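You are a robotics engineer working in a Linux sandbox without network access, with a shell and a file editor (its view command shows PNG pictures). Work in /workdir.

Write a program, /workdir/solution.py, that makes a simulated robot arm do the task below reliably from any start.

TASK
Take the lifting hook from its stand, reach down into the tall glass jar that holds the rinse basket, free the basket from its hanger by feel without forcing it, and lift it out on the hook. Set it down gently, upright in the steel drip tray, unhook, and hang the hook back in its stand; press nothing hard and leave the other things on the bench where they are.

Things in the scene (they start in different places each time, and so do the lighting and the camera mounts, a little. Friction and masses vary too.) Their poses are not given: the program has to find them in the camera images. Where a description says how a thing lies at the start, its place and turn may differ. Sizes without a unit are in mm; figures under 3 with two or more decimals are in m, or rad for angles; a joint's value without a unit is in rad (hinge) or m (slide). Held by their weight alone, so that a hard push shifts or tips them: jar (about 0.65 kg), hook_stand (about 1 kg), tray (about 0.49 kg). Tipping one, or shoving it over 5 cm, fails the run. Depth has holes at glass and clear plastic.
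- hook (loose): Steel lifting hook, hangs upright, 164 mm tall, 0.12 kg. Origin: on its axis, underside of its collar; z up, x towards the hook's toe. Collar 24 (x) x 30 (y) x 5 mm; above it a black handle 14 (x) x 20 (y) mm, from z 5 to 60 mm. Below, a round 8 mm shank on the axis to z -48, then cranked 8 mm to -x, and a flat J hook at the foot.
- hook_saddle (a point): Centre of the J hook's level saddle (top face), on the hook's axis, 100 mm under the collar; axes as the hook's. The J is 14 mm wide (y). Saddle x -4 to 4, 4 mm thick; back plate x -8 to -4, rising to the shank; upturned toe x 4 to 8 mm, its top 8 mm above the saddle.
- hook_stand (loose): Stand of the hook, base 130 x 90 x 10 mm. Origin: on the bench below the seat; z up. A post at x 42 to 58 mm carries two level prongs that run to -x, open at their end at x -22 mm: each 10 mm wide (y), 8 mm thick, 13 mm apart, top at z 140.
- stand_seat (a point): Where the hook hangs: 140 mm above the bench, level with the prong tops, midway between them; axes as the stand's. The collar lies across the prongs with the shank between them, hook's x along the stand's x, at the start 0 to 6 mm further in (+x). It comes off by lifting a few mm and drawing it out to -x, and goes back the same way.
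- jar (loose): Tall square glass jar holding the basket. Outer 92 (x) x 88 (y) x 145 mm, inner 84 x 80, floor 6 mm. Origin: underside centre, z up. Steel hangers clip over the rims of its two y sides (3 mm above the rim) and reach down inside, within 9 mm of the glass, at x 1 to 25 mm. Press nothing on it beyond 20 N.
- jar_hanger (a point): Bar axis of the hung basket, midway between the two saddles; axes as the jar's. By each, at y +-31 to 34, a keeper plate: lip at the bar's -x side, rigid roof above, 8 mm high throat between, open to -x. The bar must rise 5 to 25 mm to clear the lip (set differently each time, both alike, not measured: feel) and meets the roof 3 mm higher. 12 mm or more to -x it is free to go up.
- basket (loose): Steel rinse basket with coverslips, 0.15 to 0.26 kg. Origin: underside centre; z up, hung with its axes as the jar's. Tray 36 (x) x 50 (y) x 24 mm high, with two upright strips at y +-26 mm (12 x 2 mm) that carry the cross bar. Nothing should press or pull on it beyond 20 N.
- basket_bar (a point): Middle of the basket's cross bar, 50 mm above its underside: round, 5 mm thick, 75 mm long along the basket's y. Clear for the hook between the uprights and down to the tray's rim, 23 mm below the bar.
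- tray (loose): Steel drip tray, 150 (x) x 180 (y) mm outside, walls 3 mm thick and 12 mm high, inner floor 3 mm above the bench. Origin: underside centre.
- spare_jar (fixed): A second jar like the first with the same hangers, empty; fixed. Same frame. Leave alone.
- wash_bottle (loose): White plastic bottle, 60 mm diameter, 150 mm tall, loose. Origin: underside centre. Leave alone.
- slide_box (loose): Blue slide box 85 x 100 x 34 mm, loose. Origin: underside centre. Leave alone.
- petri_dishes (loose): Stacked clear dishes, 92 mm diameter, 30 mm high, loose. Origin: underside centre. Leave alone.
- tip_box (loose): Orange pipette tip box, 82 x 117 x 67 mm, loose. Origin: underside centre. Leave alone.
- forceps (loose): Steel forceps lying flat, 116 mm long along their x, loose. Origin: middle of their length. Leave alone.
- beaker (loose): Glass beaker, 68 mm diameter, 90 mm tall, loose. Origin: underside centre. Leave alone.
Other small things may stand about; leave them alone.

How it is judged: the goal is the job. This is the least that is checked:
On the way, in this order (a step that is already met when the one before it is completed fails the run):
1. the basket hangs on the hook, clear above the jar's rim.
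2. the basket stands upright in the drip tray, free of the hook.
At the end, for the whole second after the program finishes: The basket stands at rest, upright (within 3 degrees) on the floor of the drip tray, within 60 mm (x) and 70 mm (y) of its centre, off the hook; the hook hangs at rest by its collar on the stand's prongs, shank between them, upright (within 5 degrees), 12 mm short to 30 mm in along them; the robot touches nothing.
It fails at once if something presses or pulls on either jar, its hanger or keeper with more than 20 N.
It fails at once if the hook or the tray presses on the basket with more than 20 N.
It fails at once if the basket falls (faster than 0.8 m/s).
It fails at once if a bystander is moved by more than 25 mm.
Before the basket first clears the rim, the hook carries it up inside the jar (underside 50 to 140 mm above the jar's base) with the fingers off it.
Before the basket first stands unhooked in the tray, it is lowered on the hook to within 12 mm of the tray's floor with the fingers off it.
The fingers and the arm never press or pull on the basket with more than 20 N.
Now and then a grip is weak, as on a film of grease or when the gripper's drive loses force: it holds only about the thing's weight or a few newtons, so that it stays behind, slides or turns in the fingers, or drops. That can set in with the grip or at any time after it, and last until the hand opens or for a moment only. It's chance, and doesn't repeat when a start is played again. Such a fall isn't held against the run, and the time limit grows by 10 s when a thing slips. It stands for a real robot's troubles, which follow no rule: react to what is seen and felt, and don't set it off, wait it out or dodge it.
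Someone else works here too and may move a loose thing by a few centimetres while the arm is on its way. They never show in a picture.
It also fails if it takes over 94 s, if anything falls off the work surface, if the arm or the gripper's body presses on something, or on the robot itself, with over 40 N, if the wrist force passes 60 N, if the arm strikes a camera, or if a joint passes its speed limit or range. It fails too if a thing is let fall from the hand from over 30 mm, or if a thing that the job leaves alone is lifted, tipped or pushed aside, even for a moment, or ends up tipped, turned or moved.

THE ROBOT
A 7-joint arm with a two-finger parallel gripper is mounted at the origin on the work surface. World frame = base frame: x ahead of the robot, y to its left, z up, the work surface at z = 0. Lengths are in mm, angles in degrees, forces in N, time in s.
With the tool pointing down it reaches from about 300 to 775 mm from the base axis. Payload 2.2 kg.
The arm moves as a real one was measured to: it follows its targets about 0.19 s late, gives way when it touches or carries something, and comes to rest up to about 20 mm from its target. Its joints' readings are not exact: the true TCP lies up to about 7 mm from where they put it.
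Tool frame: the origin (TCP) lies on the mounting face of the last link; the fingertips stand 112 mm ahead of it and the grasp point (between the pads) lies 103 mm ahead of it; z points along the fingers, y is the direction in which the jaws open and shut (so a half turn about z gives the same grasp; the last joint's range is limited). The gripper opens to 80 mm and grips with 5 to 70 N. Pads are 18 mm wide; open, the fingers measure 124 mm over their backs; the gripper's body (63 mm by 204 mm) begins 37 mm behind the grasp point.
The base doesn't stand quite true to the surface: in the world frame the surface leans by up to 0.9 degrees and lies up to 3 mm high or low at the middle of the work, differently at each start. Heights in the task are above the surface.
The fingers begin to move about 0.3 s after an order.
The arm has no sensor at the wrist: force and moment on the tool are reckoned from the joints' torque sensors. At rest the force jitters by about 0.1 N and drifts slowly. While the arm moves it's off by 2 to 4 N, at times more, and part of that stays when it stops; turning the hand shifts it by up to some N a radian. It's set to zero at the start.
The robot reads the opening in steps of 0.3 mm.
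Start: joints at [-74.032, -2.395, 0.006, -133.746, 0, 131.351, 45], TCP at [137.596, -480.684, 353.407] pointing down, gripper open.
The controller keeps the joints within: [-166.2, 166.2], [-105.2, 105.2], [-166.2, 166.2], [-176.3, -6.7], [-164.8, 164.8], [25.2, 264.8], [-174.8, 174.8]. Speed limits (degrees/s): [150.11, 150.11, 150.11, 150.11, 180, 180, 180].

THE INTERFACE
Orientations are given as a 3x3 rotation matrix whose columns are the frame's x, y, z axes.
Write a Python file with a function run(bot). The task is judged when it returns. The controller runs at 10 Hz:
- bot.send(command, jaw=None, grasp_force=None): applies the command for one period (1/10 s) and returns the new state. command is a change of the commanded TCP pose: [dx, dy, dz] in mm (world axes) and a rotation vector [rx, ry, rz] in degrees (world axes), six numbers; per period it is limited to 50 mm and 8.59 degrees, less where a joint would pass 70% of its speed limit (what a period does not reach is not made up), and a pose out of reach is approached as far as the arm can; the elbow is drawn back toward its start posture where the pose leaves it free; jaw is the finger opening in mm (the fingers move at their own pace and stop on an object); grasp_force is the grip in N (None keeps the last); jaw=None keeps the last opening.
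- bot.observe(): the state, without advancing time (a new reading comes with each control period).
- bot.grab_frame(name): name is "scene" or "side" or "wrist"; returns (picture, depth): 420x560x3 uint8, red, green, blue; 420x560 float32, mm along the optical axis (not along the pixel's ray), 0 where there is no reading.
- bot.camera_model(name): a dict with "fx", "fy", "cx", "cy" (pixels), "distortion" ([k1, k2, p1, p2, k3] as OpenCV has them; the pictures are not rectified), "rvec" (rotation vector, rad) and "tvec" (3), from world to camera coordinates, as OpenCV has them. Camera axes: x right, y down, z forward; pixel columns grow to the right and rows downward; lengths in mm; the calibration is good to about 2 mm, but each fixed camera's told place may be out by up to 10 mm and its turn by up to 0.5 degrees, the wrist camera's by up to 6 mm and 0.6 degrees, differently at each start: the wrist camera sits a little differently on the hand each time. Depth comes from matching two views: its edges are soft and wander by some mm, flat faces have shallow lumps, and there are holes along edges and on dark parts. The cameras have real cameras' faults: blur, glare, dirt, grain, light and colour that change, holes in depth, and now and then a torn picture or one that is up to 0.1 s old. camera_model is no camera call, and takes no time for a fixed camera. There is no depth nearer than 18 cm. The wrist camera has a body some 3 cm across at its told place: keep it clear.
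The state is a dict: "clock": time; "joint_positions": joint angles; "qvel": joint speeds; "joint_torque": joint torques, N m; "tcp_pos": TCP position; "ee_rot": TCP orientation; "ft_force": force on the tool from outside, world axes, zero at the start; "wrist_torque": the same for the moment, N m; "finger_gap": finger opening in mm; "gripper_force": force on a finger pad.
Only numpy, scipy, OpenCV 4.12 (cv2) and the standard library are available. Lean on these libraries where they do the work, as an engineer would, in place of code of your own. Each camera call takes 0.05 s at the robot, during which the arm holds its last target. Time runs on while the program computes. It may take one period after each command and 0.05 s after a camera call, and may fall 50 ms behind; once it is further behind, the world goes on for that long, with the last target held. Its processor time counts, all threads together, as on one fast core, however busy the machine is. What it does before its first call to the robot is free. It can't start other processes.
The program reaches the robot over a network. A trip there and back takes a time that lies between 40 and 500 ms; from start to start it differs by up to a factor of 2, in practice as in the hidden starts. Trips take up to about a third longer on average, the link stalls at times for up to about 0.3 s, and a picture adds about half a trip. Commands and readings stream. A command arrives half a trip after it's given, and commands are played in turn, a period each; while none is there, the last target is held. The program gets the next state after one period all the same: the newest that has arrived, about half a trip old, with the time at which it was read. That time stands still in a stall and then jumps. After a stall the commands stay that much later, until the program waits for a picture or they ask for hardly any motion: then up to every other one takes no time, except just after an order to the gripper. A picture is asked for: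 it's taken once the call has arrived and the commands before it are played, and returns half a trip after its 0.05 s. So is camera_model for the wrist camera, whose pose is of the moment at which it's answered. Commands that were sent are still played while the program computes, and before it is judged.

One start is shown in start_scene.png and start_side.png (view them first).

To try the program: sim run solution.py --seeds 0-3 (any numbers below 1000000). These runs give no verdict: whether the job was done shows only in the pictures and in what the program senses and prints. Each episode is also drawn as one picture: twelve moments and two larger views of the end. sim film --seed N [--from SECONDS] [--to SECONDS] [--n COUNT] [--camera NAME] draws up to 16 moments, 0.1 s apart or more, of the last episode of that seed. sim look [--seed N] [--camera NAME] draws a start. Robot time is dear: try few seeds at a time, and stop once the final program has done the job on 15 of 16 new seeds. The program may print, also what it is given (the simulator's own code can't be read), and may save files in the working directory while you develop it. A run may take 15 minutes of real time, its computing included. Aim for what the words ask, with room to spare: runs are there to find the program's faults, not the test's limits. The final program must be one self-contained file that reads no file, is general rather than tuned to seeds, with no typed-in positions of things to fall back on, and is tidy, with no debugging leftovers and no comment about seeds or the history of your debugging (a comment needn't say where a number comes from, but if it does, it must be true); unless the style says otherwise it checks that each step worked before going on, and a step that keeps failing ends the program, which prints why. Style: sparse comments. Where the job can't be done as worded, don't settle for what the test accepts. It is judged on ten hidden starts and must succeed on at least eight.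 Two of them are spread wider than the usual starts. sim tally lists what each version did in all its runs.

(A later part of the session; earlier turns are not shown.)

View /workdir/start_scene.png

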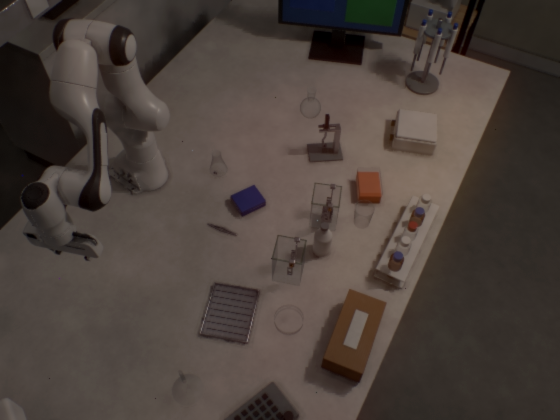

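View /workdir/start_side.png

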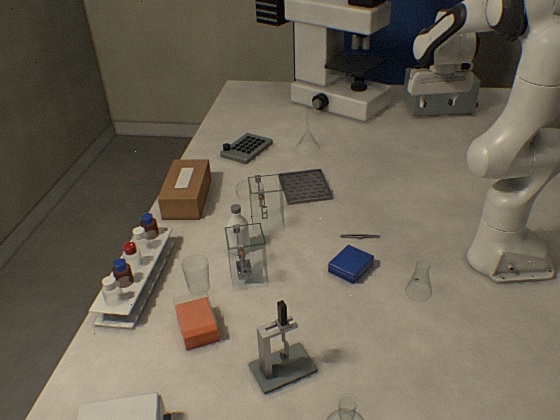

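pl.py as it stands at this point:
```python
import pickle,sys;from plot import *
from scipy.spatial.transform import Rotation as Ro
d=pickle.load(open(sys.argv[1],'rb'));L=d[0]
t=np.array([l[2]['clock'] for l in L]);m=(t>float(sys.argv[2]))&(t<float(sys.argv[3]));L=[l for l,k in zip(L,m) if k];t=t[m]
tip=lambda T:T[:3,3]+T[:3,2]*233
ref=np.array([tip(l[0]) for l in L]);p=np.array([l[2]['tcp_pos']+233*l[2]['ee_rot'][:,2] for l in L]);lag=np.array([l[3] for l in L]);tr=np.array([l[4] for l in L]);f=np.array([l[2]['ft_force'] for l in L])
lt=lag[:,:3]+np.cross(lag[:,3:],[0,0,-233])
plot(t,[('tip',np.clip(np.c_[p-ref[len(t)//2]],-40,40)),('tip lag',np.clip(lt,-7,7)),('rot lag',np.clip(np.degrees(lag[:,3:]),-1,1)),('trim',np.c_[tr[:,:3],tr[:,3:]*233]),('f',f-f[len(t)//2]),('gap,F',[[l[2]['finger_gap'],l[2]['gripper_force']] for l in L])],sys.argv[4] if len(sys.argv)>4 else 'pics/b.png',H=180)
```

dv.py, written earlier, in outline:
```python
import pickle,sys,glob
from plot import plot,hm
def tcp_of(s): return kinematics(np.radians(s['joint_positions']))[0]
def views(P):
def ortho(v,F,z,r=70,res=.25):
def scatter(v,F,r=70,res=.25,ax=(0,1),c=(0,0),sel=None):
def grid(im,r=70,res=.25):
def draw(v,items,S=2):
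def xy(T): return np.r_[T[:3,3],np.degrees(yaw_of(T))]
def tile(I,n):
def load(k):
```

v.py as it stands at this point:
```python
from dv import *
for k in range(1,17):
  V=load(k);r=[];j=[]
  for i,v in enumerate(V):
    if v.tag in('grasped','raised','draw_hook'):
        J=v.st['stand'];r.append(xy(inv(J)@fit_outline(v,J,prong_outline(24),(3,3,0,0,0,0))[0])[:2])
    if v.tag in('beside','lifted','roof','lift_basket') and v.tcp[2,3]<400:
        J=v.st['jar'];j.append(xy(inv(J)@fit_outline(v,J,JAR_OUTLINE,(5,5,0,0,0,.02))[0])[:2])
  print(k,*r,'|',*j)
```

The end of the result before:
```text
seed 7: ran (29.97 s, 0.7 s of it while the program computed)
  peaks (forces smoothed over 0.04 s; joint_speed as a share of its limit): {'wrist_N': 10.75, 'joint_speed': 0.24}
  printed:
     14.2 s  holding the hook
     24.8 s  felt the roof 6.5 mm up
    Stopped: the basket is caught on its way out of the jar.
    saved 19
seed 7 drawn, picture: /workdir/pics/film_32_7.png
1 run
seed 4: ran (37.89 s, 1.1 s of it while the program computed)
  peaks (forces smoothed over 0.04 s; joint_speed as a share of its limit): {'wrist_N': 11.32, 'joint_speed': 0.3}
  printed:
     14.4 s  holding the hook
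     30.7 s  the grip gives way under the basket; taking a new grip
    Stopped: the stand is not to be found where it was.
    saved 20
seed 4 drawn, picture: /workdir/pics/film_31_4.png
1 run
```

```bash
cd /workdir; tail -12 data/r19.txt; echo; tail -14 data/r20.txt; python3 pl.py data/r19.pkl 22 99;python3 pl.py data/r20.pkl 22 99 pics/c.png; python3 -c "
from dv import *
sheet(20,'pics/a.png',['lift_basket','feel','feel_for_roof','put_back','check_load','find_from_above'],n=6,crop=(slice(60,400),slice(160,480)))"
```

View /workdir/pics/a.png

View /workdir/pics/b.png

View /workdir/pics/c.png

View /workdir/pics/film_32_7.png

```text
   16.4 jar 0.94
   16.4 [690.6 -70.4   6.  -12.2] 0.53
   16.4 hook [ 0.3 -1.8 -0.1] ((0.58255297), (268), ([-5.8,  6.9]))
   19.1 hook [ 0.3 -1.8 -0.3] ((0.5856188), (253), ([-6.2,  6.7]))
   19.1 recheck [ 0.5  2.5 -0.   0.4] 0.29 0.21
   19.1 bar [0.  0.1]
   20.6 hook [ 0.3 -1.8 -0.3] ((0.5891139), (265), ([-6.3,  6.7]))
   20.6 bar [-0.2  0. ]
   24.2 hook [ 0.3 -1.9 -0.3] ((0.50880724), (261), ([-6.2,  6.7]))
   24.2 bar on hook [-1.4  2.9]
   24.6 hook [-0.1 -1.9 -0.2] ((0.52307665), (262), ([-6.3,  6.8]))
   24.6 bar on hook [-1.4  2.3]

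   16.4 hook [ 0.4 -1.9  0.5] ((0.529389), (223), ([-5.2,  7.5]))
   19.0 hook [ 0.4 -2.1  0.2] ((0.5638107), (243), ([-6. ,  7.2]))
   19.0 recheck [-1.3  0.9 -0.   0.5] 0.27 0.21
   19.0 bar [-0.7  0.6]
   20.5 hook [ 0.4 -1.9  0.2] ((0.5639644), (252), ([-5.9,  7.2]))
   20.5 bar [-0.4 -0.3]
   24.1 hook [ 0.3 -2.1  0.1] ((0.4723782), (229), ([-5.9,  7.1]))
   24.1 bar on hook [-1.4  2.7]
   26.6 hook [ 3.4 -2.5  0.3] ((0.46946195), (220), ([-5.7,  7.3]))
   28.5 hook [ 3.2 -2.6  0.4] ((0.45368716), (237), ([-6.2,  7.4]))
   33.4 stand 0.05
   35.3 stand 0.05
   35.9 stand 0.05
   36.3 stand 0.05
```

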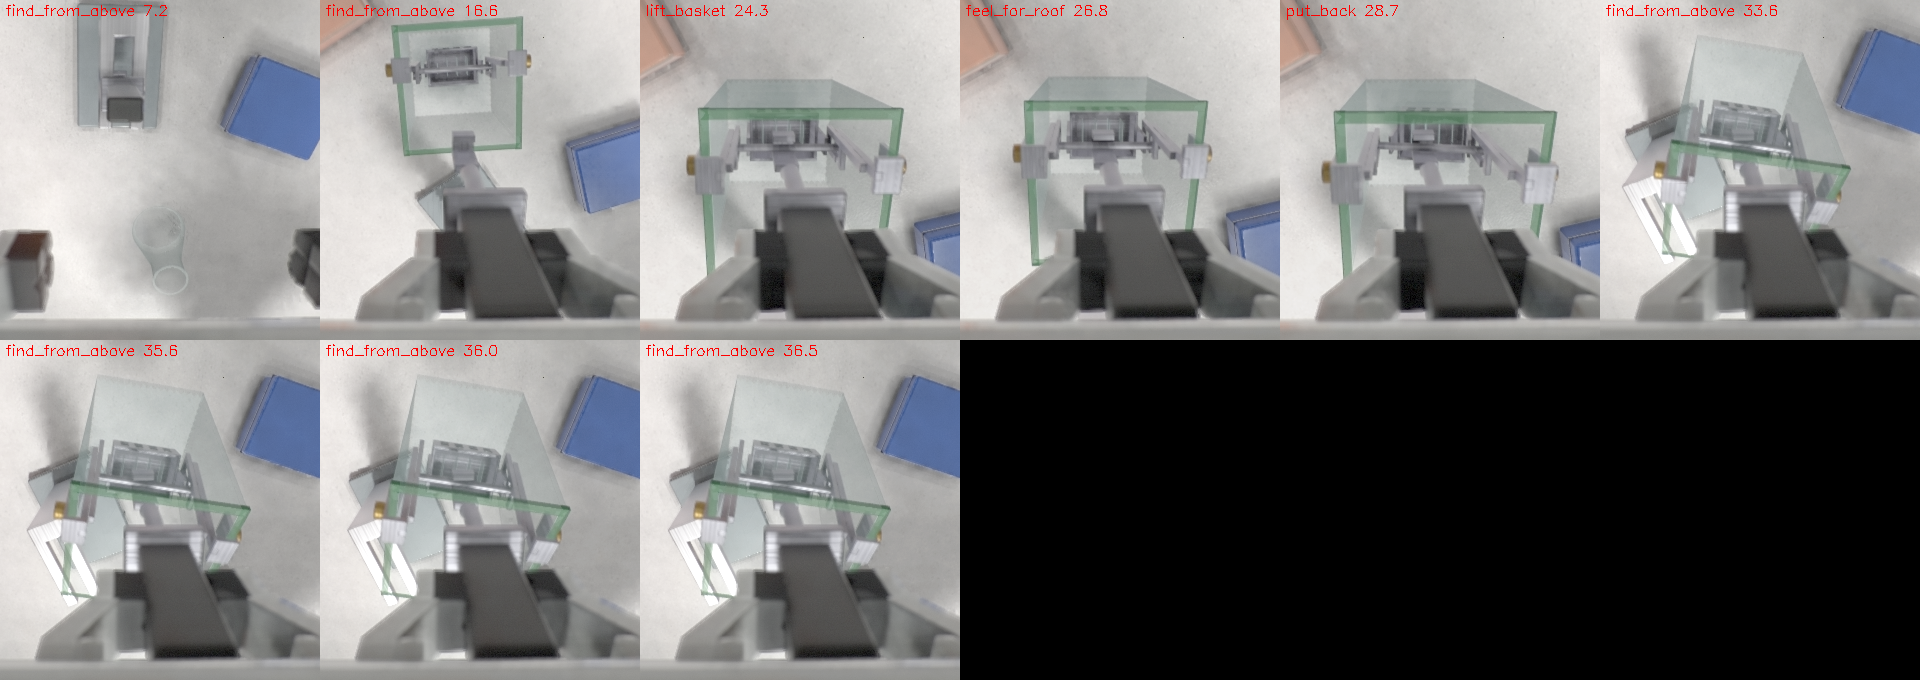

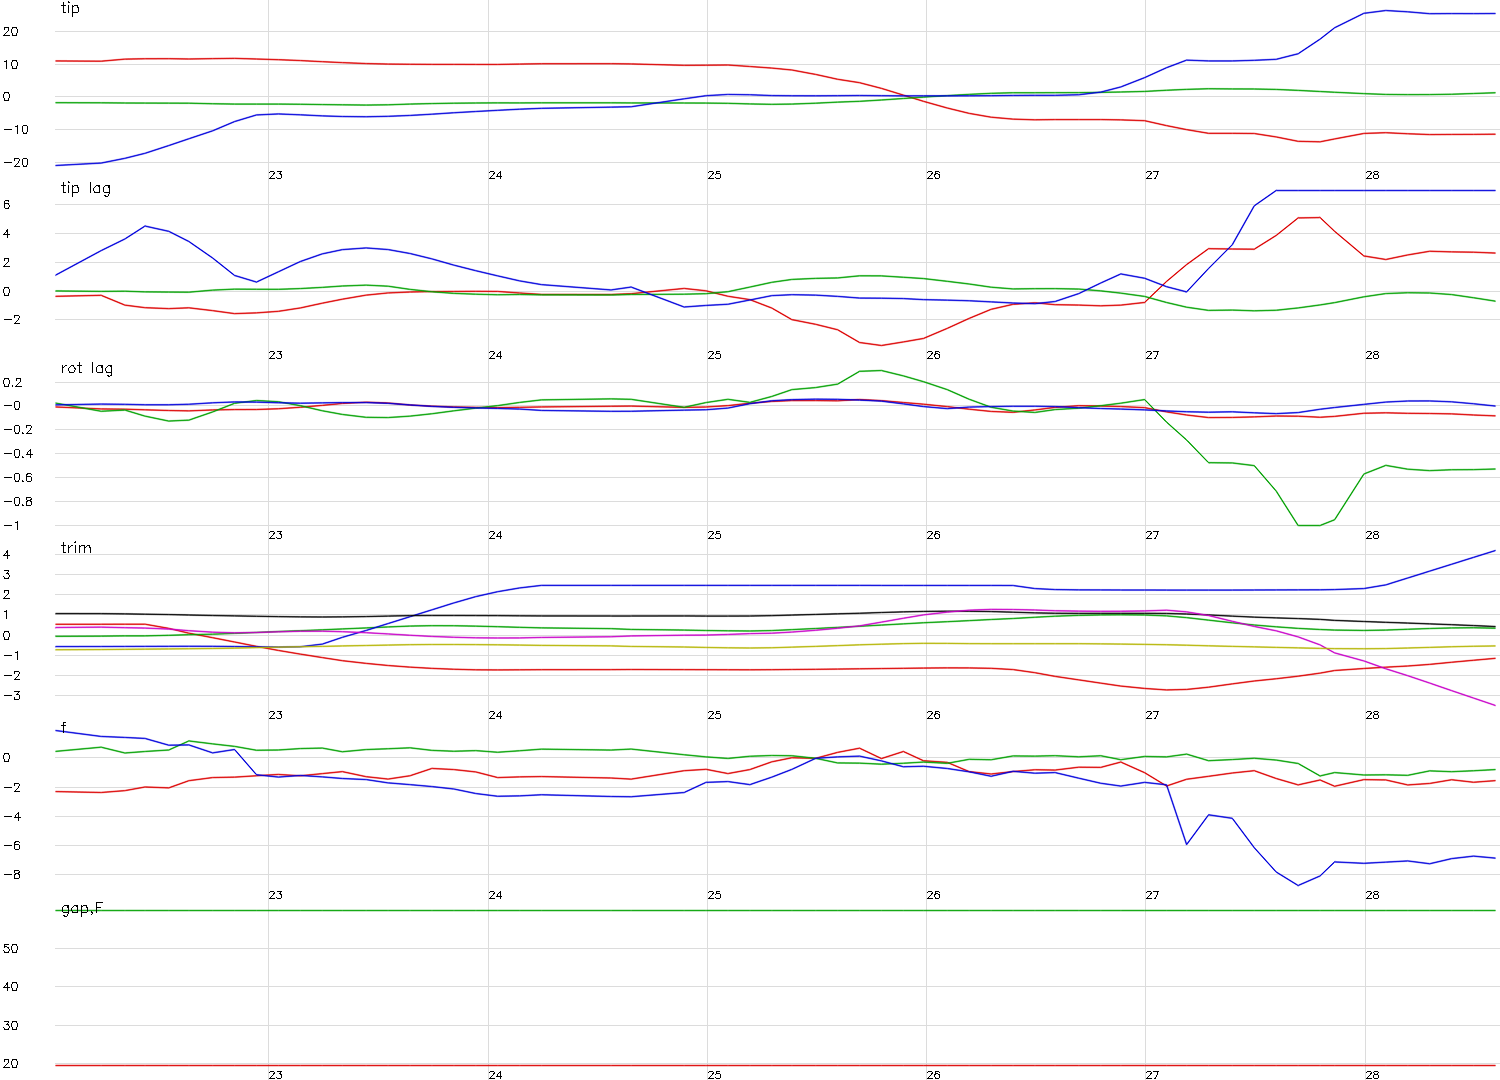

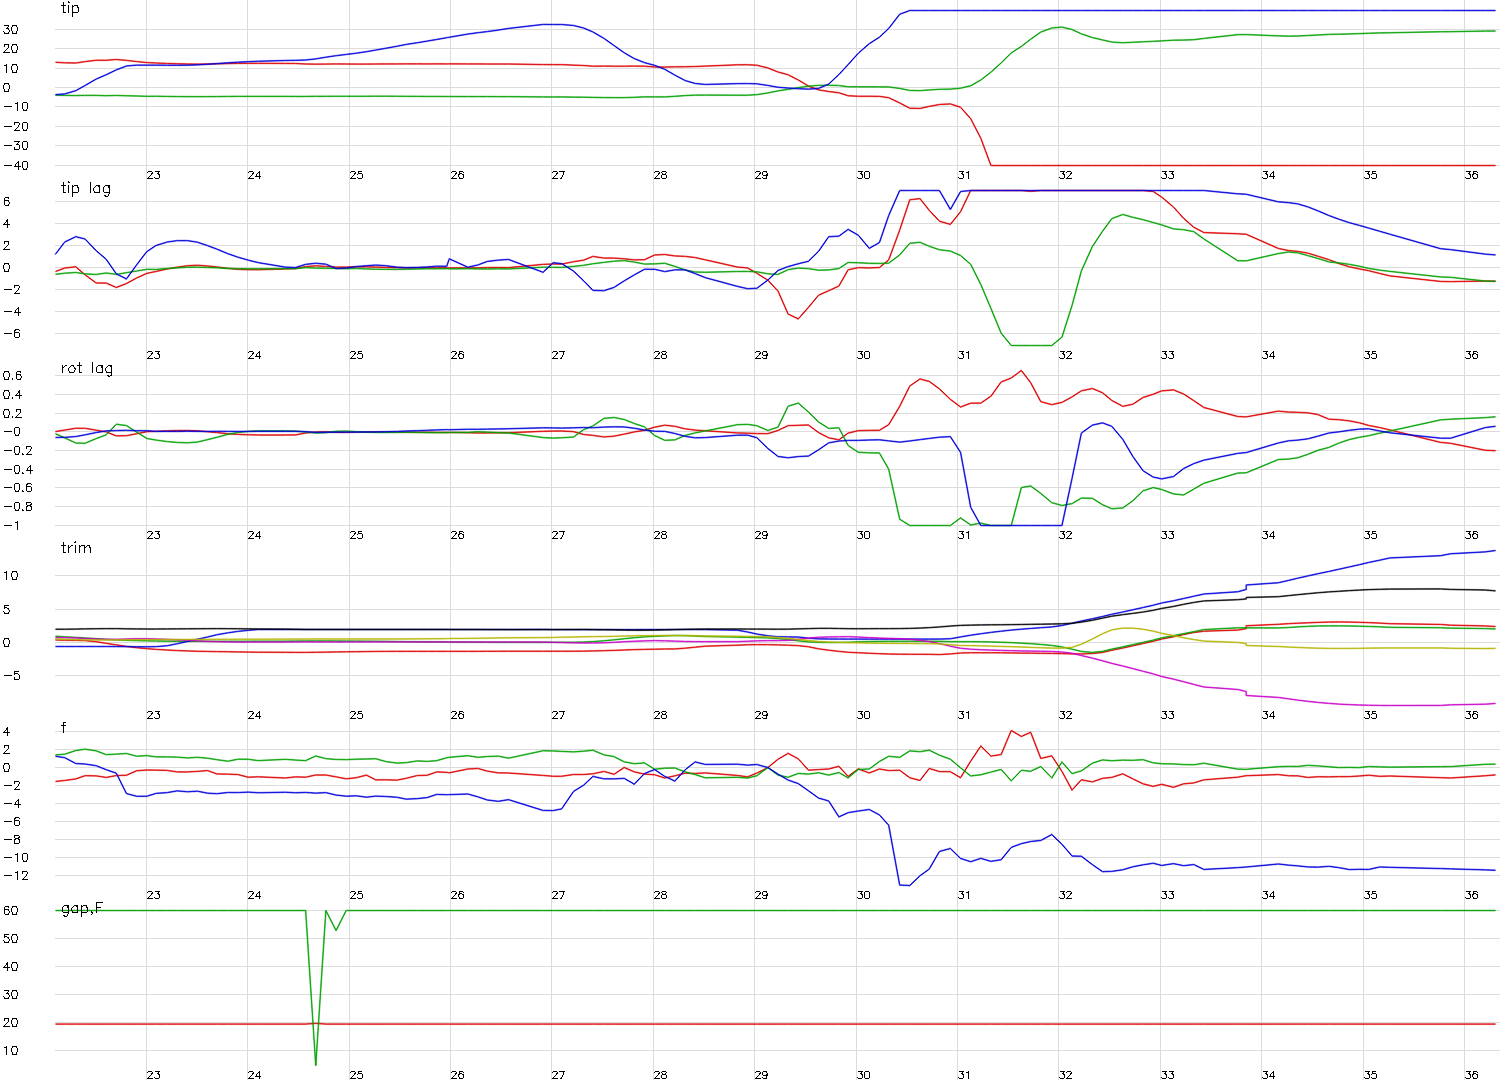

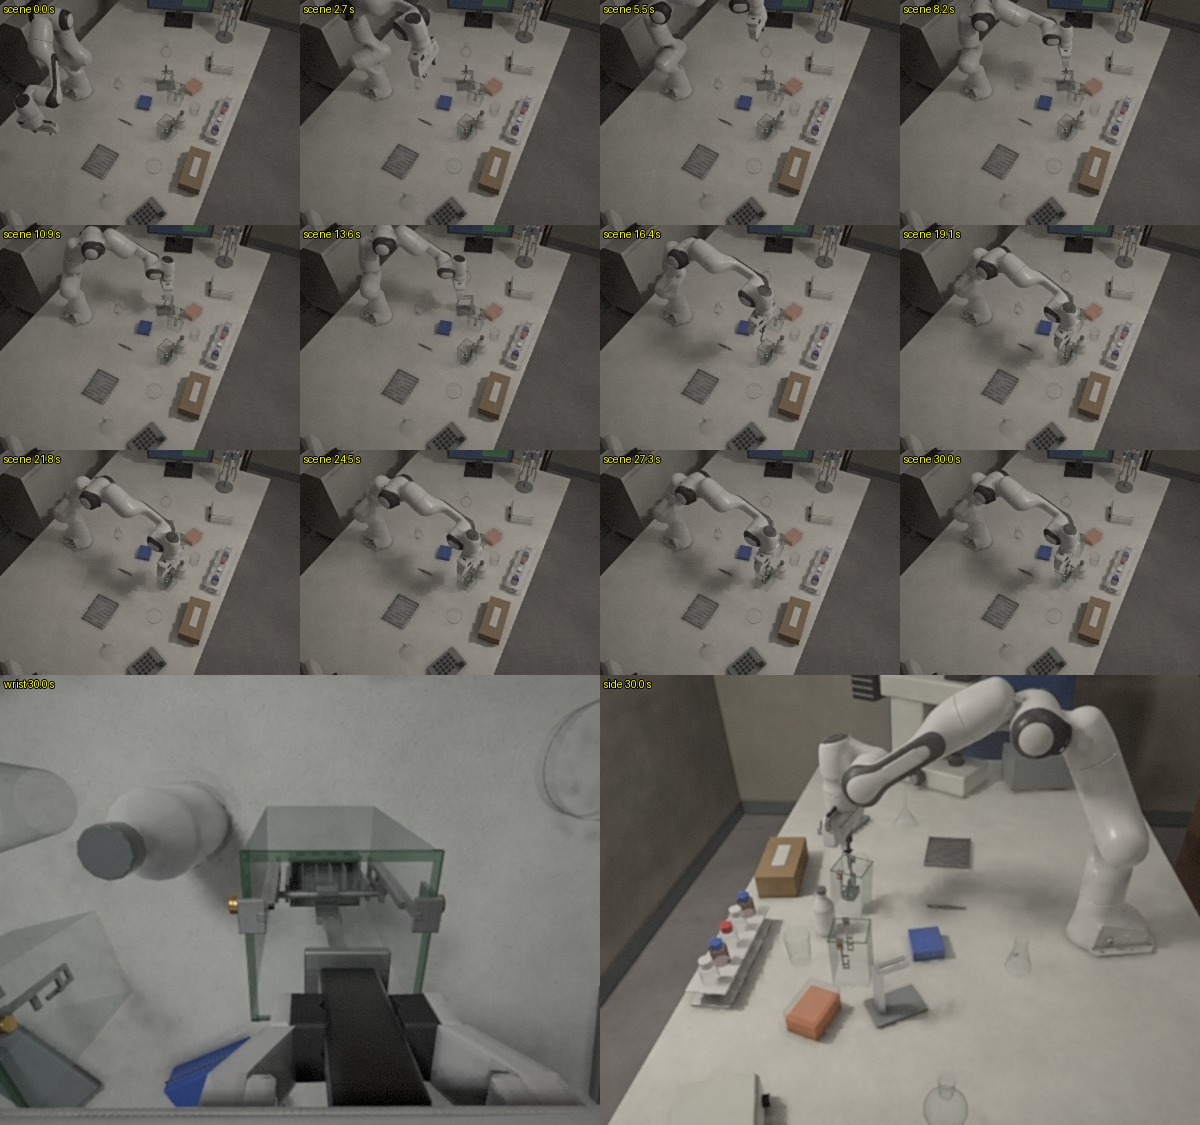

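```bash
cd /workdir; cat > v.py <<'E'
from dv import *
V=[v for v in load(20) if v.tag in('reach_into_jar','lift_basket','feel_for_roof','put_back')][1:];I=[];S=[]
J=V[0].st['jar']
for v in V:
    print(v.tag,v.s['clock'],xy(inv(J)@v.tcp),xy(inv(J)@fit_outline(v,J,JAR_OUTLINE,(8,5,0,0,0,.03))[0]),find_hook_in_hand(v),xy(v.grasp))
    I.append(draw(v,[],3)[400:960,660:1220]);S.append(grid(scatter(v,J@shift(10,0,69),ax=(2,0),sel=lambda P:abs(P[:,1])<22)))
cv2.imwrite('pics/a.png',np.vstack([np.hstack(I),np.hstack(S)]))
L=pickle.load(open('data/r20.pkl','rb'))[0]
for l in L:
    if 26.5<l[2]['clock']<30.4: print('%.1f'%l[2]['clock'],xy(inv(J)@l[0]@shift(z=236))[:3],xy(inv(J)@tcp_of(l[2])@shift(z=236))[:3])
E
python3 v.py
```

View /workdir/pics/a.png

```text
reach_into_jar 20.7 [-10.5    0.48 288.3    0.5 ] [-1.84  2.42  0.    0.58] (np.float64(0.3999999999999999), np.float64(-0.01499999999999968), np.float64(0.1984897041320801)) [ -1.85  -0.19 133.4    0.  ]
lift_basket 24.2583 [  6.19   2.18 305.25   0.51] [-0.97  1.85 -0.    0.57] (np.float64(0.2999999999999998), np.float64(-0.01599999999999968), np.float64(0.09426841735839808)) [ -1.96  -0.2  133.4    0.  ]
feel_for_roof 26.8083 [  6.44   1.85 323.99   0.48] [-0.97  1.74 -0.    0.66] (np.float64(3.3999999999999995), np.float64(-0.01899999999999968), np.float64(0.3367615699768072)) [ -1.85  -0.09 133.3    0.  ]
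put_back 28.7167 [  5.73   2.62 293.24   0.56] [-0.74  2.04  0.    0.54] (np.float64(3.1999999999999997), np.float64(-0.01999999999999968), np.float64(0.3636116790771471)) [ -1.51  -0.34 136.4    0.  ]
26.6 [ 5.97  1.93 89.16] [ 5.87  2.08 85.91]
26.9 [ 5.94  1.95 88.4 ] [ 5.67  1.8  87.97]
27.0 [ 5.87  1.98 86.36] [ 5.63  1.78 87.95]
27.1 [ 5.77  2.04 83.4 ] [ 5.63  1.78 87.94]
27.2 [ 5.65  2.1  79.9 ] [ 5.42  1.64 87.42]
27.3 [ 5.52  2.16 76.22] [ 5.25  1.54 86.12]
27.4 [ 5.4   2.22 72.72] [ 4.89  1.34 84.08]
27.5 [ 5.3   2.28 69.76] [ 4.96  1.33 80.77]
27.6 [ 5.23  2.31 67.72] [ 4.87  1.29 77.06]
27.7 [ 5.21  2.33 66.96] [ 4.84  1.33 73.35]
27.8 [ 5.19  2.36 65.76] [ 4.79  1.53 70.33]
27.9 [ 5.16  2.43 62.91] [ 4.66  1.72 68.27]
28.0 [ 5.11  2.51 59.51] [ 4.23  1.6  66.86]
28.1 [ 5.08  2.59 56.66] [ 4.17  1.58 64.84]
28.2 [ 5.06  2.62 55.46] [ 4.16  1.96 61.84]
28.3 [ 5.06  2.62 55.46] [ 4.06  2.35 59.04]
28.4 [ 5.06  2.62 55.46] [ 4.08  2.61 57.52]
28.5 [ 5.06  2.62 55.46] [ 4.26  2.71 57.03]
28.8 [ 3.79  2.6  55.45] [ 4.91  2.87 57.44]
28.9 [ 0.62  2.57 55.41] [ 4.94  2.89 57.47]
29.0 [-3.5   2.52 55.37] [ 4.6   3.08 57.35]
29.1 [-7.63  2.48 55.33] [ 2.98  3.44 56.55]
29.2 [-10.8    2.45  55.3 ] [ 0.67  3.79 55.63]
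29.3 [-12.07   2.43  55.28] [-0.91  4.04 55.22]
29.4 [-12.04   2.38  57.39] [-3.79  4.01 54.92]
29.5 [-11.97   2.25  62.67] [-6.95  3.69 54.75]
29.6 [-11.89   2.07  69.53] [-9.01  3.42 55.15]
29.7 [-11.8    1.9   76.39] [-9.79  3.19 57.37]
29.8 [-11.73   1.77  81.67] [-10.28   2.8   62.29]
29.9 [-11.71   1.71  83.78] [-11.52   1.65  67.44]
30.0 [-11.66   1.68  87.85] [-11.67   1.47  73.29]
30.1 [-11.55   1.59  98.56] [-11.63   1.42  78.22]
30.2 [-11.39   1.46 113.71] [-11.64   1.35  81.58]
30.3 [-11.2    1.31 131.08] [-12.23   1.04  86.05]
```

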